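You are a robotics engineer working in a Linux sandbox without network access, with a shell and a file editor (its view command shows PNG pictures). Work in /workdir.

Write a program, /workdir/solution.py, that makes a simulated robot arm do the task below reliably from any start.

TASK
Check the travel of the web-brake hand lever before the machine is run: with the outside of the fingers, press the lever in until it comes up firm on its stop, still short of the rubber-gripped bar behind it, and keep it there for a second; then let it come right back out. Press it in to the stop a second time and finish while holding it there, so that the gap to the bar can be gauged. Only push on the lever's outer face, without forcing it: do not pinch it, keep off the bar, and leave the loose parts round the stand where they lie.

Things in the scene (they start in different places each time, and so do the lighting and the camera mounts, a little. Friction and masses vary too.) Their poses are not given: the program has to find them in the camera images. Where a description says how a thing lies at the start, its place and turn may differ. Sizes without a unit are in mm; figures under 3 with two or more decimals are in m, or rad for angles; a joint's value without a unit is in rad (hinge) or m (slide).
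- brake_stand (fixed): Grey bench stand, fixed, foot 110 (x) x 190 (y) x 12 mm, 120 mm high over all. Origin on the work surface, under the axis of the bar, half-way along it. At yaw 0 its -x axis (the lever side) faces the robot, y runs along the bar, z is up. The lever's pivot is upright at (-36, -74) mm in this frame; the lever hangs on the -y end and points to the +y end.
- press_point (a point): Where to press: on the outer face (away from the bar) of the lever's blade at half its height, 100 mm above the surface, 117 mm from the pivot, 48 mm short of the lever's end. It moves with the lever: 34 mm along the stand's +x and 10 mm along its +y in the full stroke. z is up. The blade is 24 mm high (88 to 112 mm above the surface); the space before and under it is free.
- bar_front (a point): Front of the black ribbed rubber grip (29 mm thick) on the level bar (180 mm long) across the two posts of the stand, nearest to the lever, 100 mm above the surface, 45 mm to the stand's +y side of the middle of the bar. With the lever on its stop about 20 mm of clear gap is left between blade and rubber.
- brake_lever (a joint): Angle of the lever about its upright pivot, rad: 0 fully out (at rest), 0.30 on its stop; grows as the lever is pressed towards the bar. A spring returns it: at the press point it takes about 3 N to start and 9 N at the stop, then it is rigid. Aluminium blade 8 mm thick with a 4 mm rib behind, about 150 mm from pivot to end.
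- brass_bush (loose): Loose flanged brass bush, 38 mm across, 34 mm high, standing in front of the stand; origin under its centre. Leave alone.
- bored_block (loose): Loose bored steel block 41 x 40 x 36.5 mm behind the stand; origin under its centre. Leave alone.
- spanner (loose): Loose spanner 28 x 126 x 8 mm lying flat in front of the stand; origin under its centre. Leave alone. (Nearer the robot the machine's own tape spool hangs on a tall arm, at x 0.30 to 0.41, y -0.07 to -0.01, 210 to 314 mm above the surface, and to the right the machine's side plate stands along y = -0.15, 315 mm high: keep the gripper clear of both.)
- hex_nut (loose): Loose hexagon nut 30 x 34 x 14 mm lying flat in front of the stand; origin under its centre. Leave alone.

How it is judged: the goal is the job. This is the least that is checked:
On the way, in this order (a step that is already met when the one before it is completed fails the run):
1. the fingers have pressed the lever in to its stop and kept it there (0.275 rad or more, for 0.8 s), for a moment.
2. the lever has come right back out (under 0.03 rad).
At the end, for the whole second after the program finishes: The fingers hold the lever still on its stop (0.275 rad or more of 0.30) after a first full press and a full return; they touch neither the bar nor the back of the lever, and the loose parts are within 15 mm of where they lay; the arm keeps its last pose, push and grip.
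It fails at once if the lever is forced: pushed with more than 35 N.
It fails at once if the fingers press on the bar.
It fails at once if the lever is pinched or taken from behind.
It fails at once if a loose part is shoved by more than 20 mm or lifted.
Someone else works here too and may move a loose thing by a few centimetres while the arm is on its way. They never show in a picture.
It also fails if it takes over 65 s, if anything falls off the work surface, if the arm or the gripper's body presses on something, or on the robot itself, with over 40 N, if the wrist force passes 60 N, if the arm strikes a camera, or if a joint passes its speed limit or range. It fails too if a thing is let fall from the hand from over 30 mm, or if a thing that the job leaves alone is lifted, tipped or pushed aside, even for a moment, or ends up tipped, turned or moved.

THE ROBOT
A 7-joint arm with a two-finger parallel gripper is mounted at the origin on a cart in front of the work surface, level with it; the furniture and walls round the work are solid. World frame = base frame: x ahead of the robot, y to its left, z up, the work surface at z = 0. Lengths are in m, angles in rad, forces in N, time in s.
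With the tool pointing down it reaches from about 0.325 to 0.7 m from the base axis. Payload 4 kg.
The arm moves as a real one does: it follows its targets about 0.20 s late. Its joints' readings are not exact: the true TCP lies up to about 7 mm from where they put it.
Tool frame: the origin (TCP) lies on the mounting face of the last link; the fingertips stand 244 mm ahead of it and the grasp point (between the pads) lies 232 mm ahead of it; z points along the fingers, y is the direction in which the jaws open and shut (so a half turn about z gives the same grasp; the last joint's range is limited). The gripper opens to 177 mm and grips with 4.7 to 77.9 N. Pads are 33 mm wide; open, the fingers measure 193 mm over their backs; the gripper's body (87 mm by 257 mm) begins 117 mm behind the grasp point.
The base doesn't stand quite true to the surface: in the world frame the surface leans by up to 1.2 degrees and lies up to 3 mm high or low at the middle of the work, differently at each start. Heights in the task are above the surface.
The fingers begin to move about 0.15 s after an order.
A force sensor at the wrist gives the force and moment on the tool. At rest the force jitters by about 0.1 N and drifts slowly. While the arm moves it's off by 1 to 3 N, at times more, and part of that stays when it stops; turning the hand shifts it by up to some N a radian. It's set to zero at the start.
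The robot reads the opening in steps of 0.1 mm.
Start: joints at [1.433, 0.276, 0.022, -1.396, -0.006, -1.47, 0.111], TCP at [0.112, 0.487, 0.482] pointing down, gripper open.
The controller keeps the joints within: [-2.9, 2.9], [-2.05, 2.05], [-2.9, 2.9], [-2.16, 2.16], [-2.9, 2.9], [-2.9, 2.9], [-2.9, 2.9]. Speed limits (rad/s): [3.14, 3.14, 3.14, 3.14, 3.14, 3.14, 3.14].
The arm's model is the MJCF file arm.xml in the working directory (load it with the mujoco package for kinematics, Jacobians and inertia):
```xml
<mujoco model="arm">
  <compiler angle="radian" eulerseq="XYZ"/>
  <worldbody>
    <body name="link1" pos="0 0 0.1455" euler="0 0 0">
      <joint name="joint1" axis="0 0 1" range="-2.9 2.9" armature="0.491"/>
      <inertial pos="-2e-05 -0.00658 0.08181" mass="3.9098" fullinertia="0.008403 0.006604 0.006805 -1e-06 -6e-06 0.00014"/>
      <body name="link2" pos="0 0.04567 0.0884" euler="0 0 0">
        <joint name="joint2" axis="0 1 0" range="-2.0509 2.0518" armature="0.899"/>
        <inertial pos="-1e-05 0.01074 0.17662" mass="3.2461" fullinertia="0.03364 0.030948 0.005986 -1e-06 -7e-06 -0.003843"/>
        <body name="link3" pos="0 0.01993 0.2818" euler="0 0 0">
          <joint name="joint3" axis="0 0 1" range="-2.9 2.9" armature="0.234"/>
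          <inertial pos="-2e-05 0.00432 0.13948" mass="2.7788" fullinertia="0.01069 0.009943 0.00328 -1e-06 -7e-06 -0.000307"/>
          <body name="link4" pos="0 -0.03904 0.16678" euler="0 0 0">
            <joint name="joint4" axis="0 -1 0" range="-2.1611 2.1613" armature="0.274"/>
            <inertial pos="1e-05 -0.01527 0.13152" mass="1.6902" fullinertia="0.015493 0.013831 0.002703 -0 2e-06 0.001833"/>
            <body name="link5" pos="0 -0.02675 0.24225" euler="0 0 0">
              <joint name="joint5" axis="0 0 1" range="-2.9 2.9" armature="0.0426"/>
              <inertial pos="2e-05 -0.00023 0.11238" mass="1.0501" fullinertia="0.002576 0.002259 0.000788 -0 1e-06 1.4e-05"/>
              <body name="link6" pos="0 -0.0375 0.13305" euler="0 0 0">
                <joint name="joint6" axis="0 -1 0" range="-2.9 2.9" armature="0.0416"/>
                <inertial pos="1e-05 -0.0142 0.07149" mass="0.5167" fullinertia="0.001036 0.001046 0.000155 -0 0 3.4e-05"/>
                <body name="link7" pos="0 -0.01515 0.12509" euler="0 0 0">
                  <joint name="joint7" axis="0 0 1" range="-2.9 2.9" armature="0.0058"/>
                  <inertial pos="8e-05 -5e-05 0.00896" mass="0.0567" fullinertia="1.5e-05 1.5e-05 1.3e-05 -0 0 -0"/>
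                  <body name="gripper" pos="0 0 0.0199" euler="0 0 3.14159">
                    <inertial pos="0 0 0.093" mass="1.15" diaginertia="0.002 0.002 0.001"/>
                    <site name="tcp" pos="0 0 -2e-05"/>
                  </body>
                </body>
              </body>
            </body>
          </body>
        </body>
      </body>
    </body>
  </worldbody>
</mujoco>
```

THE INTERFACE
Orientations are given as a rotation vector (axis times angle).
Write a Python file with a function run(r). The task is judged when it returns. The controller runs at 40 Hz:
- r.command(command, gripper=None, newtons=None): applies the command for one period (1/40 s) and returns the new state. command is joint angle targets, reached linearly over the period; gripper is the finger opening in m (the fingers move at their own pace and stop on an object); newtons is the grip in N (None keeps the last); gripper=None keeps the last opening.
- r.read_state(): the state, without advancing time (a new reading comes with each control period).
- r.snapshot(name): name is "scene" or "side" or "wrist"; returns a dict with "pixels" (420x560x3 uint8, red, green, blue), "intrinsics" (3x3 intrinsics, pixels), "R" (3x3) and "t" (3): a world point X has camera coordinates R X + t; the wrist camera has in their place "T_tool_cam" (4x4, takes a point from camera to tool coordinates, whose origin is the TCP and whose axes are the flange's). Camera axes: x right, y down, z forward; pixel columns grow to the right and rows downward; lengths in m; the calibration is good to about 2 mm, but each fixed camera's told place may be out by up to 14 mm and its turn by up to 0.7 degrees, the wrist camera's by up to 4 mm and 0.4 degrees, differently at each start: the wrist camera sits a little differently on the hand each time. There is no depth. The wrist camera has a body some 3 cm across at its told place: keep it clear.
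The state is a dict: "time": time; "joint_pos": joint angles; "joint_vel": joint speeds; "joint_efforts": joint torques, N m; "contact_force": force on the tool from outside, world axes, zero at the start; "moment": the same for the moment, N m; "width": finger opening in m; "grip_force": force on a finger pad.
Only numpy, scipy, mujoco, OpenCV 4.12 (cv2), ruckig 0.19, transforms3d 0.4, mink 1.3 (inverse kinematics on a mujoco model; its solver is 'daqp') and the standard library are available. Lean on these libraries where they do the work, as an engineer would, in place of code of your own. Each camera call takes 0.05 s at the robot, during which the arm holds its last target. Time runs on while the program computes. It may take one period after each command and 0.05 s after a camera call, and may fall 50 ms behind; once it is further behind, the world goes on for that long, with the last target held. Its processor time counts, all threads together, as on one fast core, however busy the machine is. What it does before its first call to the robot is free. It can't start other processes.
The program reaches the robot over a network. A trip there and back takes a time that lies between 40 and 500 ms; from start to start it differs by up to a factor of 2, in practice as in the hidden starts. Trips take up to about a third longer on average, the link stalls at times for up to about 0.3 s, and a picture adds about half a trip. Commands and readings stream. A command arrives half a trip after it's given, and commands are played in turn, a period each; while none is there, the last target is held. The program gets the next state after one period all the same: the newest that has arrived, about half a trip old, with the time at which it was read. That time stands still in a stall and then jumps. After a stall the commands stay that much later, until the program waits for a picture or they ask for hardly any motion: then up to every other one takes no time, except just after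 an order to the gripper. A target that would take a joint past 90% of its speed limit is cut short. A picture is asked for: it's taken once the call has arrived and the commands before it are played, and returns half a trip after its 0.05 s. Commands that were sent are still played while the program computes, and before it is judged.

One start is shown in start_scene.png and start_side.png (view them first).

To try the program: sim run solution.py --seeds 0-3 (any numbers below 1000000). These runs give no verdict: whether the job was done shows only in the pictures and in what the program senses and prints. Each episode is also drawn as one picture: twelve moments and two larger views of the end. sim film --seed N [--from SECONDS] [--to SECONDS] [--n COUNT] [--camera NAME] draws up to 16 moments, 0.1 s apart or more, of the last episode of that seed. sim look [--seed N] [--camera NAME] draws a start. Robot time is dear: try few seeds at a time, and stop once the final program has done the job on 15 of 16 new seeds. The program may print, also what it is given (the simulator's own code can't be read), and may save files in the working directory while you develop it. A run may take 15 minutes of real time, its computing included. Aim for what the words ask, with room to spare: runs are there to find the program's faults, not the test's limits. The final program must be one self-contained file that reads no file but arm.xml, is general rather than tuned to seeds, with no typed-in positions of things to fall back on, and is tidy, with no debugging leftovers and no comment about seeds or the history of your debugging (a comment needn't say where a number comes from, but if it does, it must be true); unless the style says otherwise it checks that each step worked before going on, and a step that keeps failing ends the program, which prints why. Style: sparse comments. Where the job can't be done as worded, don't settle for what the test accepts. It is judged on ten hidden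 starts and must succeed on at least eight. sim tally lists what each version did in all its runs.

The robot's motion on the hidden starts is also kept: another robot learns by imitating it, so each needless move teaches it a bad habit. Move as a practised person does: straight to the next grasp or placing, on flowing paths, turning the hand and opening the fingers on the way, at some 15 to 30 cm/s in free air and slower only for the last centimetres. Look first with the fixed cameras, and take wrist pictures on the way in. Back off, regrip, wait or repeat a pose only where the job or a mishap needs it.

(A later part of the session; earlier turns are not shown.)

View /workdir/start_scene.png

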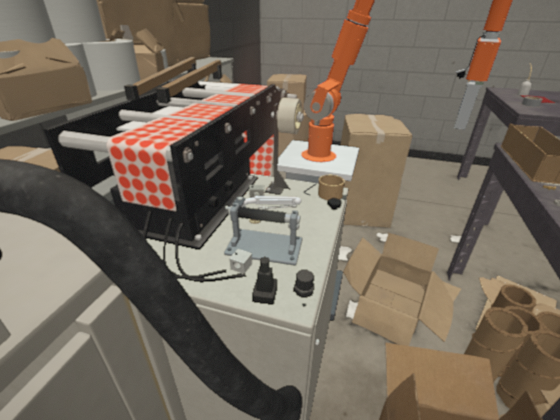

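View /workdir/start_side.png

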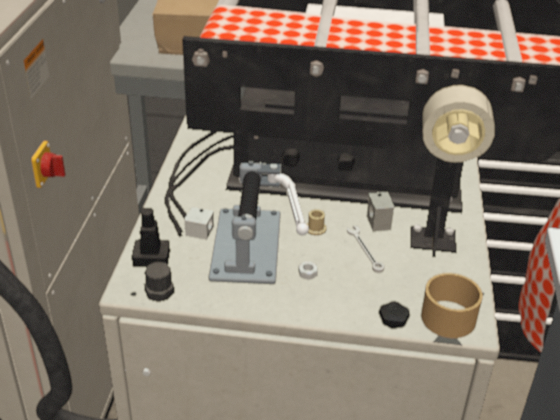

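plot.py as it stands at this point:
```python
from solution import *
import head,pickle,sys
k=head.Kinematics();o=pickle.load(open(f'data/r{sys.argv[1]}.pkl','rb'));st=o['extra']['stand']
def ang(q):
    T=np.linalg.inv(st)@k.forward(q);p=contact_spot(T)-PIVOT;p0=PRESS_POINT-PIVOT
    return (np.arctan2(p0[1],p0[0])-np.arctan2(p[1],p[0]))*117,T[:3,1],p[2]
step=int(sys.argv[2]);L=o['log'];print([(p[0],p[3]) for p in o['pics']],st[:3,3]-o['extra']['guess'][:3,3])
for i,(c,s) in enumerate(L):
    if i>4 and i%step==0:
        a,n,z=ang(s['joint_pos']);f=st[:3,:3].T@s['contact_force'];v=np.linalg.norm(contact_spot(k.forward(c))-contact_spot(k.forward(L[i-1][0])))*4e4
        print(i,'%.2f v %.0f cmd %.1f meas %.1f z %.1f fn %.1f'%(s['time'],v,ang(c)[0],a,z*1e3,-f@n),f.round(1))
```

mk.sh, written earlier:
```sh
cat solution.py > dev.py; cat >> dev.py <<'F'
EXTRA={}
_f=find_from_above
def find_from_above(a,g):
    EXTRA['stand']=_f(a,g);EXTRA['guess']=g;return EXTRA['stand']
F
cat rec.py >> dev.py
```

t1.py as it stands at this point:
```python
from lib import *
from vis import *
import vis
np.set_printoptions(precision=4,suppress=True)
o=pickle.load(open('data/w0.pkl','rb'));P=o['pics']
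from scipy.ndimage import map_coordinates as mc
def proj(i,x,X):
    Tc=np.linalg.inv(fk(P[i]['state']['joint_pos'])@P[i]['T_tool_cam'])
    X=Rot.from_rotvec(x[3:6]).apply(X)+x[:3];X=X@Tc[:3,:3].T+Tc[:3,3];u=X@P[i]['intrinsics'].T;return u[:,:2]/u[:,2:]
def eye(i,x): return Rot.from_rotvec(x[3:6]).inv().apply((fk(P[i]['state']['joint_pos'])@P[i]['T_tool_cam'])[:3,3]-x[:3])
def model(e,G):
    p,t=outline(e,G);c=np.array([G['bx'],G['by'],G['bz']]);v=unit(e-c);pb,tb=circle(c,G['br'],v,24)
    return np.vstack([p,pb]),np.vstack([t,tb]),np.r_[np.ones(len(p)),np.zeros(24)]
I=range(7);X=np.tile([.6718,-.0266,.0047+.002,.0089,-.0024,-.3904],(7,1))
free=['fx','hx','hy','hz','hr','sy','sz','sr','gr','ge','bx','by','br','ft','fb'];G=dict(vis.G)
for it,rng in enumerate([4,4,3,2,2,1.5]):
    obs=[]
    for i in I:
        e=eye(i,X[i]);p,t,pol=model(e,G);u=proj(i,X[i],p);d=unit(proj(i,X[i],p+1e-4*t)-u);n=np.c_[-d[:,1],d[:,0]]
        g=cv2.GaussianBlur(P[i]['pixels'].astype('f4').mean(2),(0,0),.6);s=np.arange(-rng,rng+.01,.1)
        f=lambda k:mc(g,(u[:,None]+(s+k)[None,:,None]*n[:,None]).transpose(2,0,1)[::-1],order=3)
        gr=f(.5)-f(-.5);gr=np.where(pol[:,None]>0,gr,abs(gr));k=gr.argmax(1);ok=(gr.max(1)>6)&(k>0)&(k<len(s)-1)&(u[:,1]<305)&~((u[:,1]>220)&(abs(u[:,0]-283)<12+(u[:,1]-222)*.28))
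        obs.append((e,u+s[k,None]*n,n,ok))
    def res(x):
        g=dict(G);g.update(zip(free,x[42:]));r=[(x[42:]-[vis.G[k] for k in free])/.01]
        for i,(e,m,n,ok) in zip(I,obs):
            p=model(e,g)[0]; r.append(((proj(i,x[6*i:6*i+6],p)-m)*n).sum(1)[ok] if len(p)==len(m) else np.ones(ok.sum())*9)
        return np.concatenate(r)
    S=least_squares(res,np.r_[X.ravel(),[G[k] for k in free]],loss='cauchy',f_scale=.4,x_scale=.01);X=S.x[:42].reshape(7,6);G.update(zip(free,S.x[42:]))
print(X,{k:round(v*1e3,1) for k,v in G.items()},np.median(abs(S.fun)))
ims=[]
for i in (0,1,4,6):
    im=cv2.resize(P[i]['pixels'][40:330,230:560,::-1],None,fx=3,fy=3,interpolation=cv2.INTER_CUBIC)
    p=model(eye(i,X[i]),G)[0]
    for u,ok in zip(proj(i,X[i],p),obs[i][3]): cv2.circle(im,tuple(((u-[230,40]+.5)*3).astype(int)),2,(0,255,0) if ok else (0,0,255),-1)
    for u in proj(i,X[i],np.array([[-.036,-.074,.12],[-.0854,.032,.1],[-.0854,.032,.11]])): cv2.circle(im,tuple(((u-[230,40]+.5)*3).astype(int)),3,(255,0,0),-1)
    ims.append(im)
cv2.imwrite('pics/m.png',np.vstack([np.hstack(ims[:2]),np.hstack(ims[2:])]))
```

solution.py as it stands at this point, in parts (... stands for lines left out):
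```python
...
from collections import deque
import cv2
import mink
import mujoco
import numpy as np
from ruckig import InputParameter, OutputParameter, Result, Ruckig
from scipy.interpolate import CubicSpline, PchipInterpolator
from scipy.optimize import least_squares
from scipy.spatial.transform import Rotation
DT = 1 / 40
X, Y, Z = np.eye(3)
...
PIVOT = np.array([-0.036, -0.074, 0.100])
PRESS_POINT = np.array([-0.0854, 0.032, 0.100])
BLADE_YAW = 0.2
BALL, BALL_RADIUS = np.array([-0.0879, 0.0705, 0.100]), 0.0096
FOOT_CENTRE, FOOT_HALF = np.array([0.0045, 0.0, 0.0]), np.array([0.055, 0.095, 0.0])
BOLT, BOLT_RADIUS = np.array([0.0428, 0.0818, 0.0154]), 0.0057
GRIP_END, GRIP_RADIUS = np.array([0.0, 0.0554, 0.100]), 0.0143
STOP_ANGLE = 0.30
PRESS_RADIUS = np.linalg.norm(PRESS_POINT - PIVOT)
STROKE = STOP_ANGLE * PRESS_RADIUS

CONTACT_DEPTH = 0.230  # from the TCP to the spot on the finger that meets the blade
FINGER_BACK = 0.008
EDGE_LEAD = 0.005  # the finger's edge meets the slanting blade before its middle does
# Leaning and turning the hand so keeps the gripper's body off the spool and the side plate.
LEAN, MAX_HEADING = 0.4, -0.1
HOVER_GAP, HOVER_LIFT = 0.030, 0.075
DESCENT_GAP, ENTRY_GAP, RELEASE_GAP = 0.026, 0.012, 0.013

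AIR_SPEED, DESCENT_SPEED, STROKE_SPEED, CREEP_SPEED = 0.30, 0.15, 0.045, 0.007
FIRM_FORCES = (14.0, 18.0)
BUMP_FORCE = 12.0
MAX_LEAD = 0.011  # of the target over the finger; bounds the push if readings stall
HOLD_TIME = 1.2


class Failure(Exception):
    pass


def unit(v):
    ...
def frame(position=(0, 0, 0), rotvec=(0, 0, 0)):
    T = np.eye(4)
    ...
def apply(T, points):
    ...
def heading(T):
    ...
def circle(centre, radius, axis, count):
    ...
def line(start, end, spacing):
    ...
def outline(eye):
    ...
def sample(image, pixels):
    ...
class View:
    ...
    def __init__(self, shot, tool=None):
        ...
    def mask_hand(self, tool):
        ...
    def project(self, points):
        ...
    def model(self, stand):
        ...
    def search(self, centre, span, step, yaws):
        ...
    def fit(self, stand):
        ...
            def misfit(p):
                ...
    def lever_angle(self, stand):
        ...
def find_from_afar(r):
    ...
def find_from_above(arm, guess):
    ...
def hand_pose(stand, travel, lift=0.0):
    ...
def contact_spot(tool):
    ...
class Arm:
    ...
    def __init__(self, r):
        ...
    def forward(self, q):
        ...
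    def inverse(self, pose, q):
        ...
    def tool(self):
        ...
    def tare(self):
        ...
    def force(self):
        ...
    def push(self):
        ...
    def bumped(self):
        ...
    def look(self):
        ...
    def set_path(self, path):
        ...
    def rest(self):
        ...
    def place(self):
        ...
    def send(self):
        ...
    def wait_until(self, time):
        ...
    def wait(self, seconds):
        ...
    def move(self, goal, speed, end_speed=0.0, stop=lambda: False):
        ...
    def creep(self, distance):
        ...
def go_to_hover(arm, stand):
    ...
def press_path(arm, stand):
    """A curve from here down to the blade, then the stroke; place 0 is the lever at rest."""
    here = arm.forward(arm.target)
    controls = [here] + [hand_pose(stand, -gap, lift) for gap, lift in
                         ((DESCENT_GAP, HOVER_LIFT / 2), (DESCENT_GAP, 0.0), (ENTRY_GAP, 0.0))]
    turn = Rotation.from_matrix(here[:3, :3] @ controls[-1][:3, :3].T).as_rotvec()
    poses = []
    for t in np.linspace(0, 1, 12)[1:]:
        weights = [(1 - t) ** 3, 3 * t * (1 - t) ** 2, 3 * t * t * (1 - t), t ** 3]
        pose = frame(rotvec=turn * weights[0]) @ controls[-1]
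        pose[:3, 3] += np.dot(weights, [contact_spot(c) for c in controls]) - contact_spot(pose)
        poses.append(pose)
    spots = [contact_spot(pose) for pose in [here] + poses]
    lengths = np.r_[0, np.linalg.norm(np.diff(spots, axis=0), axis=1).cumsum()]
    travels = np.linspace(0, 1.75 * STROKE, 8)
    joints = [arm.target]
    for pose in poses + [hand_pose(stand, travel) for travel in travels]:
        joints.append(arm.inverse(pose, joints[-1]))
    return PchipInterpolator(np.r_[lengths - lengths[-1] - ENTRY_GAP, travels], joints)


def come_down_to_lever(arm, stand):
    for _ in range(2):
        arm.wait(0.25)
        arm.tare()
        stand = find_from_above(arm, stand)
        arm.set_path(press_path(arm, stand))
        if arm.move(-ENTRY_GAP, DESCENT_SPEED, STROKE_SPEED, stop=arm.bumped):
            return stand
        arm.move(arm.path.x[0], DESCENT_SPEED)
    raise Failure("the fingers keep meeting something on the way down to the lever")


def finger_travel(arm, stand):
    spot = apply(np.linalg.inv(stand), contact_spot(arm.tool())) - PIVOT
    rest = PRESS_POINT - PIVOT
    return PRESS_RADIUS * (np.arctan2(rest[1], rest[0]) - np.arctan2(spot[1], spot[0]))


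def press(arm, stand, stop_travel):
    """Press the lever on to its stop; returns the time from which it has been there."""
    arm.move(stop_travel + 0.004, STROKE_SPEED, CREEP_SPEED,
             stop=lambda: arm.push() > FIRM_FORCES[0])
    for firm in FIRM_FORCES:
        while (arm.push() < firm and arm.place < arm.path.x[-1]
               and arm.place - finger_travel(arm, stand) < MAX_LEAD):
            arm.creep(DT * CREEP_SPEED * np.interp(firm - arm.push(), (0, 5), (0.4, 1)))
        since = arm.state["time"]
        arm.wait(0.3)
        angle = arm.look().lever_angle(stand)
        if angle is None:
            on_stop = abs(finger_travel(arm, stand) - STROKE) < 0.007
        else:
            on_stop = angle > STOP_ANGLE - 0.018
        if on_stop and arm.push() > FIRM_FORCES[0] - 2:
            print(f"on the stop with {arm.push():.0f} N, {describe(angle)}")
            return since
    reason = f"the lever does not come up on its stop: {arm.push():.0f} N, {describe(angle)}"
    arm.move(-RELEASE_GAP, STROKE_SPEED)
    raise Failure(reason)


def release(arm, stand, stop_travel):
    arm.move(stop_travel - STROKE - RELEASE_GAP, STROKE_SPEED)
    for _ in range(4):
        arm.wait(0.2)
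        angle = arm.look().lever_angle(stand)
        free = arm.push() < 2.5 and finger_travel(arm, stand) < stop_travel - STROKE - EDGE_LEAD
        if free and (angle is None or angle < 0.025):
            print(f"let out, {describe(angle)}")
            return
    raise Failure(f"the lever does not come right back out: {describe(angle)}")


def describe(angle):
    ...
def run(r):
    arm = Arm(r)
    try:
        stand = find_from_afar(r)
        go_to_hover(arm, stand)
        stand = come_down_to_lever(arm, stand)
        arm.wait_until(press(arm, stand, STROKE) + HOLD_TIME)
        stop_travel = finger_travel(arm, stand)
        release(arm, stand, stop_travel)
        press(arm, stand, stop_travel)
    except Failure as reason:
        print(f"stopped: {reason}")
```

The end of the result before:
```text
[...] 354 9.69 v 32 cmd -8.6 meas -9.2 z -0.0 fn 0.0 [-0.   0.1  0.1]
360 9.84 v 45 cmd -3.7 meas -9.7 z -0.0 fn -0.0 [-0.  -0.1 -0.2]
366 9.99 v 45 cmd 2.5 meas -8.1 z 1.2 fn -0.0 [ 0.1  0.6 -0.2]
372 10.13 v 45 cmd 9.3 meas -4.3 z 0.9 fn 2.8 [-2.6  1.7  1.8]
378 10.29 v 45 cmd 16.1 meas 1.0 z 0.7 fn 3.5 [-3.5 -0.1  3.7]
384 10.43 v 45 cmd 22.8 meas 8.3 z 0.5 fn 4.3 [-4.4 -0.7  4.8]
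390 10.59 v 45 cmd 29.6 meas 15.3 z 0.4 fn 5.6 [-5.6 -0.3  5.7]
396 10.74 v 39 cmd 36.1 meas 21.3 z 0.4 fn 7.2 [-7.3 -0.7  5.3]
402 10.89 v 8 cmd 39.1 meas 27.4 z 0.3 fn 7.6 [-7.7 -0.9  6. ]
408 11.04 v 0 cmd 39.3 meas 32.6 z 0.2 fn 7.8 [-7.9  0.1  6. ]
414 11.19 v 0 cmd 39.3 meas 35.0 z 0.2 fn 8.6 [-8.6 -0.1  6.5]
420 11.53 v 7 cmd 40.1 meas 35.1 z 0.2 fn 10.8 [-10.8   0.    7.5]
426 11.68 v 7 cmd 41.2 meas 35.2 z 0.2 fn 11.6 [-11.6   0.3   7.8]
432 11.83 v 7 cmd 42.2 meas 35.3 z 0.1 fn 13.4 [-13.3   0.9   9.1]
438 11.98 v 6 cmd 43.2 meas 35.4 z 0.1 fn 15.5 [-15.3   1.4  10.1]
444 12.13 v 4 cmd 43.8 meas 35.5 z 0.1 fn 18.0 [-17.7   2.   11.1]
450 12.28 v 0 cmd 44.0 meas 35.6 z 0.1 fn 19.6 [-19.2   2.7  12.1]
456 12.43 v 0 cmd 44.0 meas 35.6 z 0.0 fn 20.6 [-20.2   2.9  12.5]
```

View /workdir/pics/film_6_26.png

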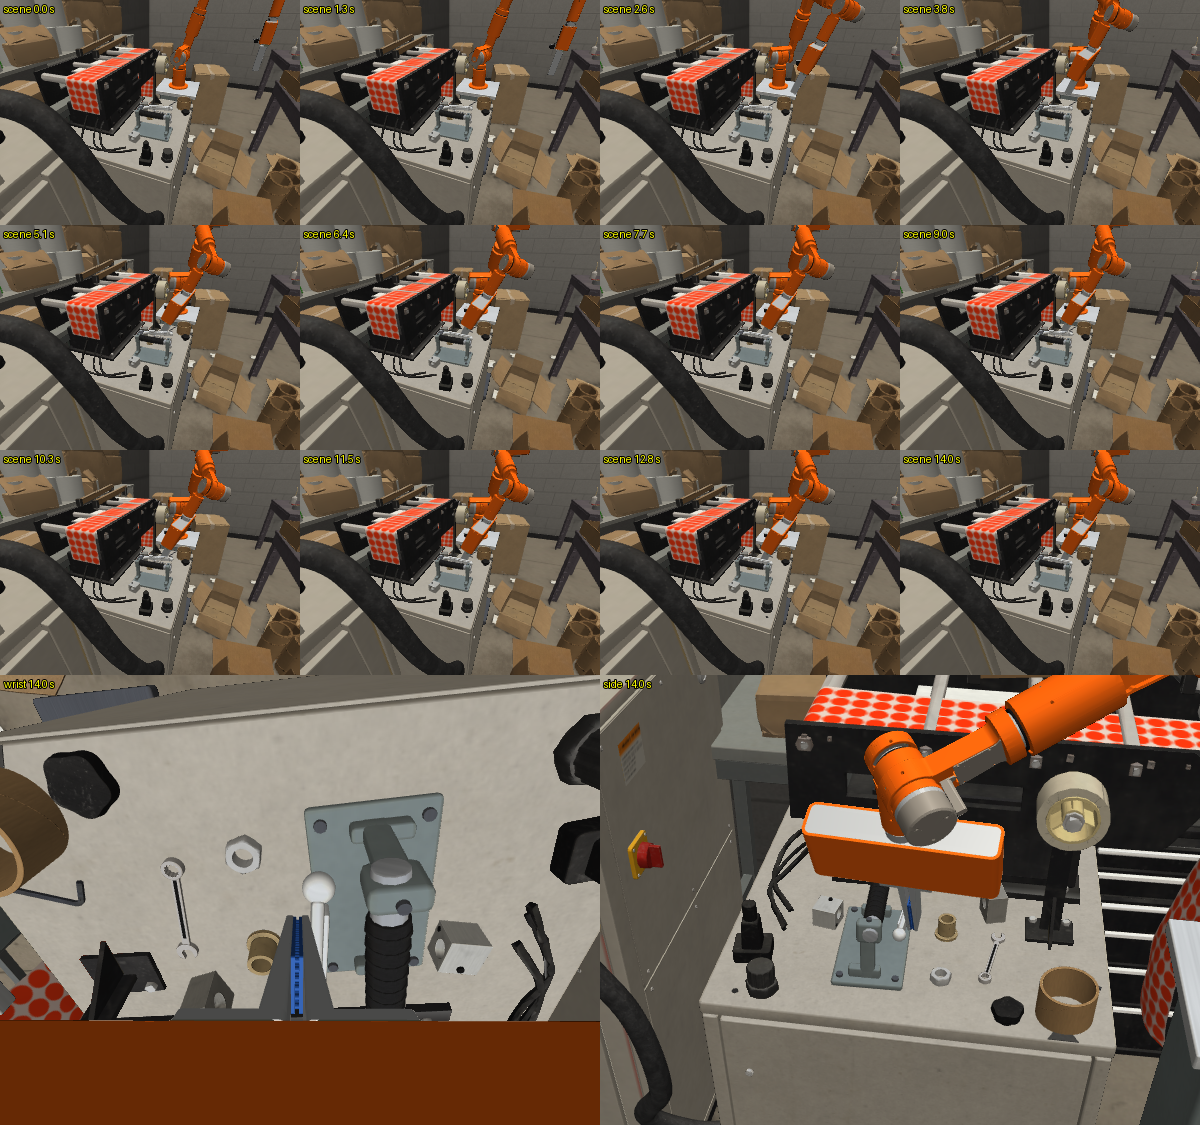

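```bash
cd /workdir; python - <<'E'
s=open('solution.py').read()
def rep(a,b):
    global s
    assert a in s,a
    s=s.replace(a,b)
rep('''        while (arm.push() < firm and arm.place < arm.path.x[-1]
               and arm.place - finger_travel(arm, stand) < MAX_LEAD):
            arm.creep(DT * CREEP_SPEED * np.interp(firm - arm.push(), (0, 5), (0.4, 1)))
''','''        creep_until_firm(arm, stand, firm)
''')
rep('''def press(arm''','''def creep_until_firm(arm, stand, firm):
    deadline = arm.state["time"] + 4.0
    while arm.push() < firm and arm.state["time"] < deadline:
        step = DT * CREEP_SPEED * np.interp(firm - arm.push(), (0, 4), (0.4, 1))
        limit = min(finger_travel(arm, stand) + MAX_LEAD, arm.path.x[-1])
        arm.creep(np.clip(limit - arm.place, 0, step))


def press(arm''')
rep("FIRM_FORCES = (14.0, 18.0)","FIRM_FORCES = (13.0, 17.0)")
rep("HOLD_TIME = 1.2","HOLD_TIME = 1.0")
rep("MAX_LEAD = 0.011","MAX_LEAD = 0.012")
rep("arm.wait(0.25)","arm.wait(0.2)")
rep('''        free = arm.push() < 2.5 and finger_travel(arm, stand) < stop_travel - STROKE - EDGE_LEAD
        if free and (angle is None or angle < 0.025):
''','''        if angle is None:
            out = arm.push() < 2.5 and finger_travel(arm, stand) < stop_travel - STROKE - EDGE_LEAD
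        else:
            out = angle < 0.018
        if out:
''')
rep('''    joints = [arm.target]
    for pose in poses + [hand_pose(stand, travel) for travel in travels]:
''','''    # The arm sags as it pushes; rising by as much keeps the finger from dragging on the blade.
    rises = 0.025 * travels + 0.15 * np.maximum(travels - STROKE, 0)
    poses += [hand_pose(stand, travel, rise) for travel, rise in zip(travels, rises)]
    joints = [arm.target]
    for pose in poses:
''')
open('solution.py','w').write(s)
E
sh mk.sh; sim run dev.py --seeds 9,18,40 | grep -v drawn; python plot.py 4 8 | tail -42
```

```text
seed 9: ran (12.71 s, 0.09 s of it while the program computed)
  peaks (forces smoothed over 0.04 s; joint_speed as a share of its limit): {'wrist_N': 21.81, 'joint_speed': 0.15}
  printed:
    on the stop with 20 N, lever seen at 0.298 rad
    let out, lever seen at -0.010 rad
    on the stop with 15 N, lever seen at 0.296 rad
    rec 5
seed 18: ran (13.09 s, 0.09 s of it while the program computed)
  peaks (forces smoothed over 0.04 s; joint_speed as a share of its limit): {'wrist_N': 16.37, 'joint_speed': 0.17}
  printed:
    on the stop with 17 N, lever seen at 0.296 rad
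    let out, lever seen at -0.002 rad
    on the stop with 15 N, lever seen at 0.296 rad
    rec 4
seed 40: ran (13.68 s, 0.09 s of it while the program computed)
  peaks (forces smoothed over 0.04 s; joint_speed as a share of its limit): {'wrist_N': 16.48, 'joint_speed': 0.16}
  printed:
    on the stop with 15 N, lever seen at 0.298 rad
    let out, lever seen at 0.000 rad
    on the stop with 15 N, lever seen at 0.298 rad
    rec 6
3 run
96 2.66 v 118 cmd -19.5 meas -25.6 z 82.5 fn -0.1 [ 0.1  0.5 -0.1]
104 2.85 v 17 cmd -18.9 meas -23.2 z 78.9 fn -0.7 [0.8 1.5 0.3]
112 3.06 v 0 cmd -18.9 meas -20.3 z 73.8 fn -1.8 [ 1.8 -0.2  1.5]
120 3.53 v 5 cmd -18.9 meas -18.9 z 70.4 fn -0.3 [0.3 0.1 0.1]
128 3.73 v 85 cmd -19.0 meas -18.9 z 70.4 fn -0.2 [0.2 0.1 0. ]
136 3.94 v 144 cmd -19.3 meas -18.5 z 65.2 fn 0.1 [-0.2 -0.4  0.2]
144 4.13 v 131 cmd -17.8 meas -19.0 z 48.0 fn 0.3 [-0.2  1.3  0.3]
152 4.33 v 51 cmd -12.3 meas -17.7 z 26.8 fn -1.0 [ 0.9 -0.8  1.3]
160 4.53 v 46 cmd -5.3 meas -14.1 z 8.3 fn -0.4 [ 0.3 -0.5  0.2]
168 4.73 v 45 cmd 2.7 meas -9.8 z 0.7 fn -0.4 [ 0.3 -0.5 -1.1]
176 4.93 v 45 cmd 11.8 meas -3.4 z 0.1 fn 4.8 [-4.7  0.6  1.5]
184 5.13 v 45 cmd 20.8 meas 6.6 z 0.1 fn 5.7 [-5.7  0.5  1.8]
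192 5.33 v 45 cmd 29.8 meas 14.7 z 0.0 fn 5.7 [-5.7  0.1  1.1]
200 5.53 v 26 cmd 37.7 meas 23.3 z 0.0 fn 7.3 [-7.4 -0.4  1.1]
208 5.73 v 7 cmd 39.6 meas 30.8 z -0.0 fn 7.3 [-7.5 -1.4  0. ]
216 5.93 v 0 cmd 40.6 meas 32.5 z -0.1 fn 13.2 [-13.4  -1.3   1.1]
224 6.13 v 0 cmd 40.6 meas 32.7 z -0.1 fn 15.7 [-15.9  -1.7   1.3]
232 6.53 v 0 cmd 40.6 meas 32.7 z -0.1 fn 16.1 [-16.4  -1.8   1.4]
240 6.74 v 0 cmd 40.6 meas 32.7 z -0.1 fn 16.1 [-16.3  -1.7   1.2]
248 6.93 v 0 cmd 40.6 meas 32.7 z -0.1 fn 16.2 [-16.4  -1.8   1.3]
256 7.13 v 41 cmd 36.6 meas 32.7 z -0.1 fn 16.3 [-16.5  -1.7   1.3]
264 7.33 v 45 cmd 27.6 meas 32.5 z -0.2 fn 12.8 [-12.8  -0.6   5.1]
272 7.53 v 45 cmd 18.6 meas 29.8 z -0.3 fn 7.4 [-7.3  0.5  7.5]
280 7.73 v 45 cmd 9.6 meas 22.5 z -0.3 fn 6.2 [-5.9  2.7  6.7]
288 7.93 v 44 cmd 0.6 meas 14.2 z -0.4 fn 5.4 [-5.2  2.1  6.9]
296 8.12 v 46 cmd -7.0 meas 6.1 z -0.9 fn 4.6 [-4.3  2.6  5.5]
304 8.33 v 13 cmd -12.2 meas -2.5 z -1.0 fn 2.7 [-2.7 -0.4  4.1]
312 8.54 v 0 cmd -12.3 meas -7.8 z -0.9 fn -1.0 [ 1.   0.3 -0.2]
320 8.92 v 9 cmd -12.1 meas -11.2 z 0.5 fn -0.6 [ 0.6 -0.2 -0.2]
328 9.12 v 46 cmd -6.7 meas -11.6 z 0.6 fn -0.5 [ 0.5 -0.2  0.2]
336 9.32 v 44 cmd 1.0 meas -10.3 z 1.6 fn -0.6 [0.7 0.5 0.5]
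344 9.52 v 45 cmd 10.0 meas -5.0 z 1.0 fn 4.2 [-4.1  1.4  3.1]
352 9.72 v 45 cmd 19.0 meas 3.3 z 0.7 fn 6.2 [-5.9  2.7  4. ]
360 9.93 v 45 cmd 28.1 meas 10.4 z 0.8 fn 6.4 [-6.1  2.9  3.4]
368 10.12 v 22 cmd 35.6 meas 18.2 z 0.8 fn 7.0 [-6.7  2.5  2.8]
376 10.32 v 7 cmd 36.8 meas 26.0 z 0.7 fn 8.2 [-8.1  2.   1.8]
384 10.53 v 7 cmd 38.1 meas 30.0 z 0.7 fn 8.1 [-7.9  1.9  1.5]
392 10.72 v 6 cmd 39.4 meas 31.4 z 0.7 fn 8.5 [-8.3  2.   0.9]
400 10.92 v 6 cmd 40.6 meas 32.5 z 0.6 fn 8.5 [-8.3  2.3  0.2]
408 11.12 v 5 cmd 41.7 meas 32.8 z 0.6 fn 10.8 [-10.6   2.2   0.3]
416 11.32 v 0 cmd 42.2 meas 32.9 z 0.6 fn 12.7 [-12.5   2.2   0.7]
424 11.53 v 0 cmd 42.2 meas 33.0 z 0.6 fn 13.8 [-13.7   2.1   0.7]
```

```bash
cd /workdir; python - <<'E'
s=open('solution.py').read()
def rep(a,b):
    global s
    assert a in s,a
    s=s.replace(a,b)
rep('''def press(arm, stand, stop_travel):
    """Press the lever on to its stop; returns the time from which it has been there."""
    arm.move(stop_travel + 0.004, STROKE_SPEED, CREEP_SPEED,
             stop=lambda: arm.push() > FIRM_FORCES[0])
''','''def press(arm, stand, creep_from):
    """Press the lever on to its stop; returns the time from which it has been there."""
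    arm.move(creep_from, STROKE_SPEED, CREEP_SPEED, stop=lambda: arm.push() > FIRM_FORCES[0])
''')
rep("press(arm, stand, STROKE) +","press(arm, stand, STROKE + ARM_GIVE / 2) +")
rep("        press(arm, stand, stop_travel)","        press(arm, stand, stop_travel + ARM_GIVE)")
rep("MAX_LEAD =","ARM_GIVE = 0.005  # under the lever's spring\nMAX_LEAD =")
rep("# Leaning and turning the hand so keeps the gripper's body off the spool and the side plate.","# The hand's lean and heading keep the gripper's body off the spool and the side plate.")
open('solution.py','w').write(s)
E
sim run solution.py --seeds 100-105 | grep -v drawn
```

```text
seed 100: ran (13.09 s, 0.06 s of it while the program computed)
  peaks (forces smoothed over 0.04 s; joint_speed as a share of its limit): {'wrist_N': 14.89, 'joint_speed': 0.15}
  printed:
    on the stop with 15 N, lever seen at 0.292 rad
    let out, lever seen at -0.004 rad
    on the stop with 15 N, lever seen at 0.294 rad
seed 101: ran (13.0 s, 0.07 s of it while the program computed)
  peaks (forces smoothed over 0.04 s; joint_speed as a share of its limit): {'wrist_N': 16.25, 'joint_speed': 0.16}
  printed:
    on the stop with 16 N, lever seen at 0.300 rad
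    let out, lever seen at -0.004 rad
    on the stop with 16 N, lever seen at 0.300 rad
seed 102: ran (13.47 s, 0.06 s of it while the program computed)
  peaks (forces smoothed over 0.04 s; joint_speed as a share of its limit): {'wrist_N': 15.9, 'joint_speed': 0.15}
  printed:
    on the stop with 16 N, lever seen at 0.296 rad
    let out, lever seen at -0.010 rad
    on the stop with 15 N, lever seen at 0.296 rad
seed 103: ran (12.99 s, 0.05 s of it while the program computed)
  peaks (forces smoothed over 0.04 s; joint_speed as a share of its limit): {'wrist_N': 19.95, 'joint_speed': 0.15}
  printed:
    on the stop with 18 N, lever seen at 0.298 rad
    let out, lever seen at -0.002 rad
    on the stop with 16 N, lever seen at 0.302 rad
seed 104: ran (13.27 s)
  peaks (forces smoothed over 0.04 s; joint_speed as a share of its limit): {'wrist_N': 14.82, 'joint_speed': 0.16}
  printed:
    on the stop with 15 N, lever seen at 0.300 rad
    let out, lever seen at -0.006 rad
    on the stop with 15 N, lever seen at 0.296 rad
seed 105: ran (13.0 s)
  peaks (forces smoothed over 0.04 s; joint_speed as a share of its limit): {'wrist_N': 19.21, 'joint_speed': 0.15}
  printed:
    on the stop with 18 N, lever seen at 0.300 rad
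    let out, lever seen at -0.012 rad
    on the stop with 15 N, lever seen at 0.296 rad
6 run
```

```bash
cd /workdir; sim run solution.py --seeds 106-115 | grep -v drawn; sim tally; ls pics | grep film
```

```text
seed 106: ran (13.33 s)
  peaks (forces smoothed over 0.04 s; joint_speed as a share of its limit): {'wrist_N': 17.08, 'joint_speed': 0.15}
  printed:
    on the stop with 16 N, lever seen at 0.300 rad
    let out, lever seen at 0.000 rad
    on the stop with 15 N, lever seen at 0.300 rad
seed 107: ran (12.68 s, 0.05 s of it while the program computed)
  peaks (forces smoothed over 0.04 s; joint_speed as a share of its limit): {'wrist_N': 15.91, 'joint_speed': 0.15}
  printed:
    on the stop with 17 N, lever seen at 0.298 rad
    let out, lever seen at -0.004 rad
    on the stop with 16 N, lever seen at 0.300 rad
seed 108: ran (13.57 s, 0.05 s of it while the program computed)
  peaks (forces smoothed over 0.04 s; joint_speed as a share of its limit): {'wrist_N': 16.22, 'joint_speed': 0.16}
  printed:
    on the stop with 15 N, lever seen at 0.294 rad
    let out, lever seen at 0.002 rad
    on the stop with 16 N, lever seen at 0.292 rad
seed 109: ran (13.14 s, 0.05 s of it while the program computed)
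  peaks (forces smoothed over 0.04 s; joint_speed as a share of its limit): {'wrist_N': 19.48, 'joint_speed': 0.16}
  printed:
    on the stop with 18 N, lever seen at 0.304 rad
    let out, lever seen at 0.000 rad
    on the stop with 16 N, lever seen at 0.304 rad
seed 110: ran (13.05 s)
  peaks (forces smoothed over 0.04 s; joint_speed as a share of its limit): {'wrist_N': 15.31, 'joint_speed': 0.16}
  printed:
    on the stop with 15 N, lever seen at 0.294 rad
    let out, lever seen at -0.010 rad
    on the stop with 15 N, lever seen at 0.294 rad
seed 111: ran (13.18 s, 0.05 s of it while the program computed)
  peaks (forces smoothed over 0.04 s; joint_speed as a share of its limit): {'wrist_N': 16.77, 'joint_speed': 0.15}
  printed:
    on the stop with 16 N, lever seen at 0.290 rad
    let out, lever seen at -0.006 rad
    on the stop with 16 N, lever seen at 0.292 rad
seed 112: ran (13.34 s, 0.05 s of it while the program computed)
  peaks (forces smoothed over 0.04 s; joint_speed as a share of its limit): {'wrist_N': 16.75, 'joint_speed': 0.17}
  printed:
    on the stop with 16 N, lever seen at 0.296 rad
    let out, lever seen at 0.000 rad
    on the stop with 15 N, lever seen at 0.300 rad
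seed 113: ran (12.61 s)
  peaks (forces smoothed over 0.04 s; joint_speed as a share of its limit): {'wrist_N': 16.73, 'joint_speed': 0.16}
  printed:
    on the stop with 17 N, lever seen at 0.300 rad
    let out, lever seen at -0.002 rad
    on the stop with 15 N, lever seen at 0.298 rad
seed 114: ran (12.89 s)
  peaks (forces smoothed over 0.04 s; joint_speed as a share of its limit): {'wrist_N': 16.58, 'joint_speed': 0.16}
  printed:
    on the stop with 16 N, lever seen at 0.296 rad
    let out, lever seen at 0.000 rad
    on the stop with 16 N, lever seen at 0.296 rad
seed 115: ran (12.92 s)
  peaks (forces smoothed over 0.04 s; joint_speed as a share of its limit): {'wrist_N': 16.1, 'joint_speed': 0.15}
  printed:
    on the stop with 16 N, lever seen at 0.300 rad
    let out, lever seen at -0.002 rad
    on the stop with 16 N, lever seen at 0.298 rad
10 run
version 1, probe.py: 1 runs, on seeds 0; peak wrist force 1 N, highest fall 0 mm, largest shift of a thing to be left alone 0 mm
version 2, probe2.py: 1 runs, on seeds 0; peak wrist force 1 N, highest fall 0 mm, largest shift of a thing to be left alone 0 mm
version 3, p3.py: 1 runs, on seeds 1; peak wrist force 19 N, highest fall 0 mm, largest shift of a thing to be left alone 0 mm
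version 4, dev.py: 3 runs, on seeds 4,16,26; peak wrist force 25 N, highest fall 0 mm, largest shift of a thing to be left alone 0 mm
version 5, dev.py: 3 runs, on seeds 9,18,40; peak wrist force 22 N, highest fall 0 mm, largest shift of a thing to be left alone 0 mm
version 6, solution.py as it stands: 16 runs, on seeds 100-115; peak wrist force 20 N, highest fall 0 mm, largest shift of a thing to be left alone 0 mm
film_15_100.png
film_15_101.png
film_15_102.png
film_15_103.png
film_15_104.png
film_15_105.png
film_25_106.png
film_25_107.png
film_25_108.png
film_25_109.png
film_25_110.png
film_25_111.png
film_25_112.png
film_25_113.png
film_25_114.png
film_25_115.png
film_2_0.png
film_3_1.png
film_6_16.png
film_6_26.png
film_6_4.png
film_9_18.png
film_9_40.png
film_9_9.png
```

```bash
cd /workdir; python -c "
import cv2,glob,numpy as np
F=sorted(glob.glob('pics/film_*_1[01]?.png'),key=lambda f:f[-7:])
T=[]
for f in F:
    i=cv2.imread(f);T.append(np.hstack([i[765:1025,220:470],i[800:1060,750:1000]]))
cv2.imwrite('pics/m.png',np.vstack([np.hstack(T[k:k+4]) for k in range(0,16,4)]))"; awk 'length>100' solution.py; sed -n 12,42p solution.py; sed -n '/^def go_to_hover/,$p' solution.py
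```

View /workdir/pics/m.png

```text

DT = 1 / 40
X, Y, Z = np.eye(3)

# The stand and the lever at rest, in the stand's frame.
PIVOT = np.array([-0.036, -0.074, 0.100])
PRESS_POINT = np.array([-0.0854, 0.032, 0.100])
BLADE_YAW = 0.2
BALL, BALL_RADIUS = np.array([-0.0879, 0.0705, 0.100]), 0.0096
FOOT_CENTRE, FOOT_HALF = np.array([0.0045, 0.0, 0.0]), np.array([0.055, 0.095, 0.0])
BOLT, BOLT_RADIUS = np.array([0.0428, 0.0818, 0.0154]), 0.0057
GRIP_END, GRIP_RADIUS = np.array([0.0, 0.0554, 0.100]), 0.0143
STOP_ANGLE = 0.30
PRESS_RADIUS = np.linalg.norm(PRESS_POINT - PIVOT)
STROKE = STOP_ANGLE * PRESS_RADIUS

CONTACT_DEPTH = 0.230  # from the TCP to the spot on the finger that meets the blade
FINGER_BACK = 0.008
EDGE_LEAD = 0.005  # the finger's edge meets the slanting blade before its middle does
# The hand's lean and heading keep the gripper's body off the spool and the side plate.
LEAN, MAX_HEADING = 0.4, -0.1
HOVER_GAP, HOVER_LIFT = 0.030, 0.075
DESCENT_GAP, ENTRY_GAP, RELEASE_GAP = 0.026, 0.012, 0.013

AIR_SPEED, DESCENT_SPEED, STROKE_SPEED, CREEP_SPEED = 0.30, 0.15, 0.045, 0.007
FIRM_FORCES = (13.0, 17.0)
BUMP_FORCE = 12.0
ARM_GIVE = 0.005  # under the lever's spring
MAX_LEAD = 0.012  # of the target over the finger; bounds the push if readings stall
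HOLD_TIME = 1.0

def go_to_hover(arm, stand):
    pose, start = hand_pose(stand, -HOVER_GAP, HOVER_LIFT), arm.target
    seed = start.copy()
    seed[[0, 6]] += np.arctan2(pose[1, 3], pose[0, 3]) - start[0]
    joints = np.linspace(start, arm.inverse(pose, seed), 10)
    spots = [contact_spot(arm.forward(q)) for q in joints]
    lengths = np.r_[0, np.linalg.norm(np.diff(spots, axis=0), axis=1).cumsum()]
    arm.set_path(CubicSpline(lengths, joints))
    if not arm.move(lengths[-1], AIR_SPEED, stop=arm.bumped):
        raise Failure("the hand met something on its way to the stand")


def press_path(arm, stand):
    """A curve from here down to the blade, then the stroke; place 0 is the lever at rest."""
    here = arm.forward(arm.target)
    controls = [here] + [hand_pose(stand, -gap, lift) for gap, lift in
                         ((DESCENT_GAP, HOVER_LIFT / 2), (DESCENT_GAP, 0.0), (ENTRY_GAP, 0.0))]
    turn = Rotation.from_matrix(here[:3, :3] @ controls[-1][:3, :3].T).as_rotvec()
    poses = []
    for t in np.linspace(0, 1, 12)[1:]:
        weights = [(1 - t) ** 3, 3 * t * (1 - t) ** 2, 3 * t * t * (1 - t), t ** 3]
        pose = frame(rotvec=turn * weights[0]) @ controls[-1]
        pose[:3, 3] += np.dot(weights, [contact_spot(c) for c in controls]) - contact_spot(pose)
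        poses.append(pose)
    spots = [contact_spot(pose) for pose in [here] + poses]
    lengths = np.r_[0, np.linalg.norm(np.diff(spots, axis=0), axis=1).cumsum()]
    travels = np.linspace(0, 1.75 * STROKE, 8)
    # The arm sags as it pushes; rising by as much keeps the finger from dragging on the blade.
    rises = 0.025 * travels + 0.15 * np.maximum(travels - STROKE, 0)
    poses += [hand_pose(stand, travel, rise) for travel, rise in zip(travels, rises)]
    joints = [arm.target]
    for pose in poses:
        joints.append(arm.inverse(pose, joints[-1]))
    return PchipInterpolator(np.r_[lengths - lengths[-1] - ENTRY_GAP, travels], joints)


def come_down_to_lever(arm, stand):
    for _ in range(2):
        arm.wait(0.2)
        arm.tare()
        stand = find_from_above(arm, stand)
        arm.set_path(press_path(arm, stand))
        if arm.move(-ENTRY_GAP, DESCENT_SPEED, STROKE_SPEED, stop=arm.bumped):
            return stand
        arm.move(arm.path.x[0], DESCENT_SPEED)
    raise Failure("the fingers keep meeting something on the way down to the lever")


def finger_travel(arm, stand):
    spot = apply(np.linalg.inv(stand), contact_spot(arm.tool())) - PIVOT
    rest = PRESS_POINT - PIVOT
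    return PRESS_RADIUS * (np.arctan2(rest[1], rest[0]) - np.arctan2(spot[1], spot[0]))


def creep_until_firm(arm, stand, firm):
    deadline = arm.state["time"] + 4.0
    while arm.push() < firm and arm.state["time"] < deadline:
        step = DT * CREEP_SPEED * np.interp(firm - arm.push(), (0, 4), (0.4, 1))
        limit = min(finger_travel(arm, stand) + MAX_LEAD, arm.path.x[-1])
        arm.creep(np.clip(limit - arm.place, 0, step))


def press(arm, stand, creep_from):
    """Press the lever on to its stop; returns the time from which it has been there."""
    arm.move(creep_from, STROKE_SPEED, CREEP_SPEED, stop=lambda: arm.push() > FIRM_FORCES[0])
    for firm in FIRM_FORCES:
        creep_until_firm(arm, stand, firm)
        since = arm.state["time"]
        arm.wait(0.3)
        angle = arm.look().lever_angle(stand)
        if angle is None:
            on_stop = abs(finger_travel(arm, stand) - STROKE) < 0.007
        else:
            on_stop = angle > STOP_ANGLE - 0.018
        if on_stop and arm.push() > FIRM_FORCES[0] - 2:
            print(f"on the stop with {arm.push():.0f} N, {describe(angle)}")
            return since
    reason = f"the lever does not come up on its stop: {arm.push():.0f} N, {describe(angle)}"
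    arm.move(-RELEASE_GAP, STROKE_SPEED)
    raise Failure(reason)


def release(arm, stand, stop_travel):
    arm.move(stop_travel - STROKE - RELEASE_GAP, STROKE_SPEED)
    for _ in range(4):
        arm.wait(0.2)
        angle = arm.look().lever_angle(stand)
        if angle is None:
            out = arm.push() < 2.5 and finger_travel(arm, stand) < stop_travel - STROKE - EDGE_LEAD
        else:
            out = angle < 0.018
        if out:
            print(f"let out, {describe(angle)}")
            return
    raise Failure(f"the lever does not come right back out: {describe(angle)}")


def describe(angle):
    return "lever not seen" if angle is None else f"lever seen at {angle:.3f} rad"


def run(r):
    arm = Arm(r)
    try:
        stand = find_from_afar(r)
        go_to_hover(arm, stand)
        stand = come_down_to_lever(arm, stand)
        arm.wait_until(press(arm, stand, STROKE + ARM_GIVE / 2) + HOLD_TIME)
        stop_travel = finger_travel(arm, stand)
        release(arm, stand, stop_travel)
        press(arm, stand, stop_travel + ARM_GIVE)
    except Failure as reason:
        print(f"stopped: {reason}")
```

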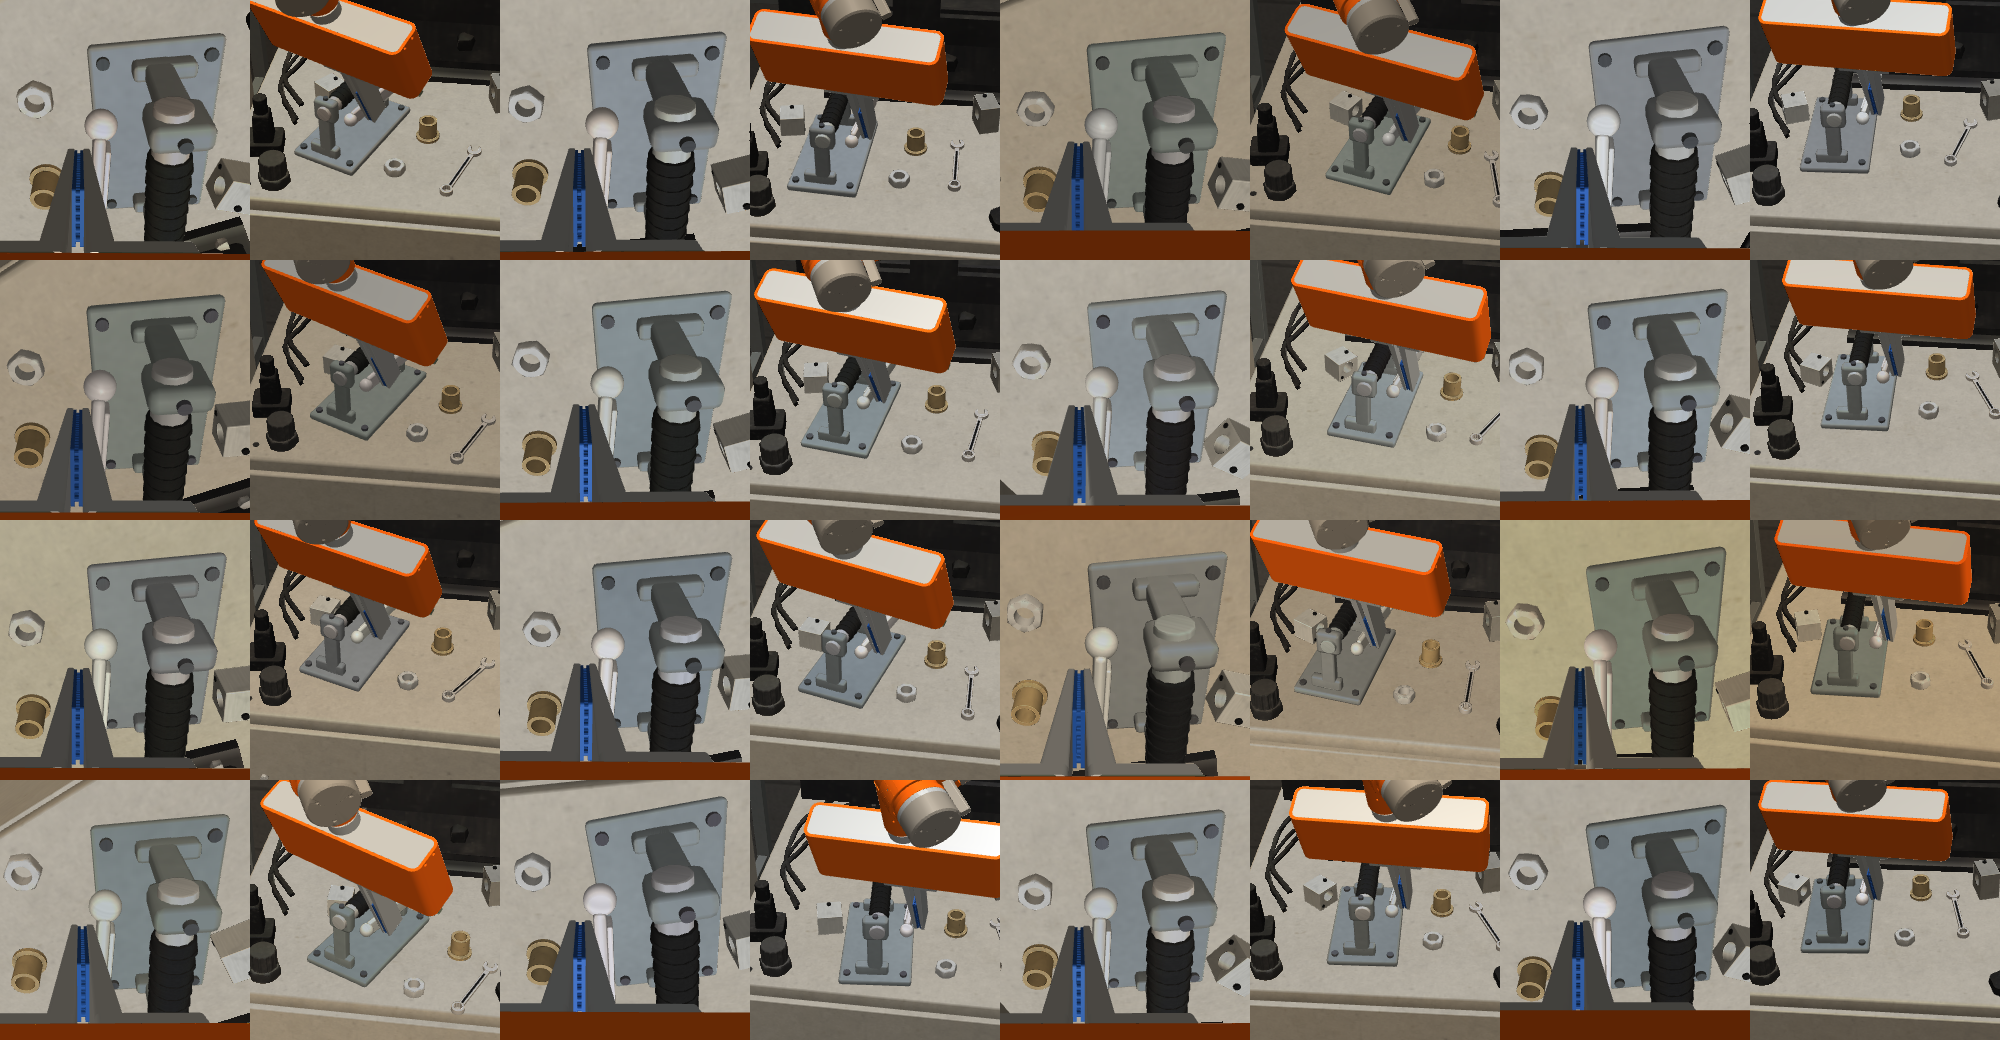

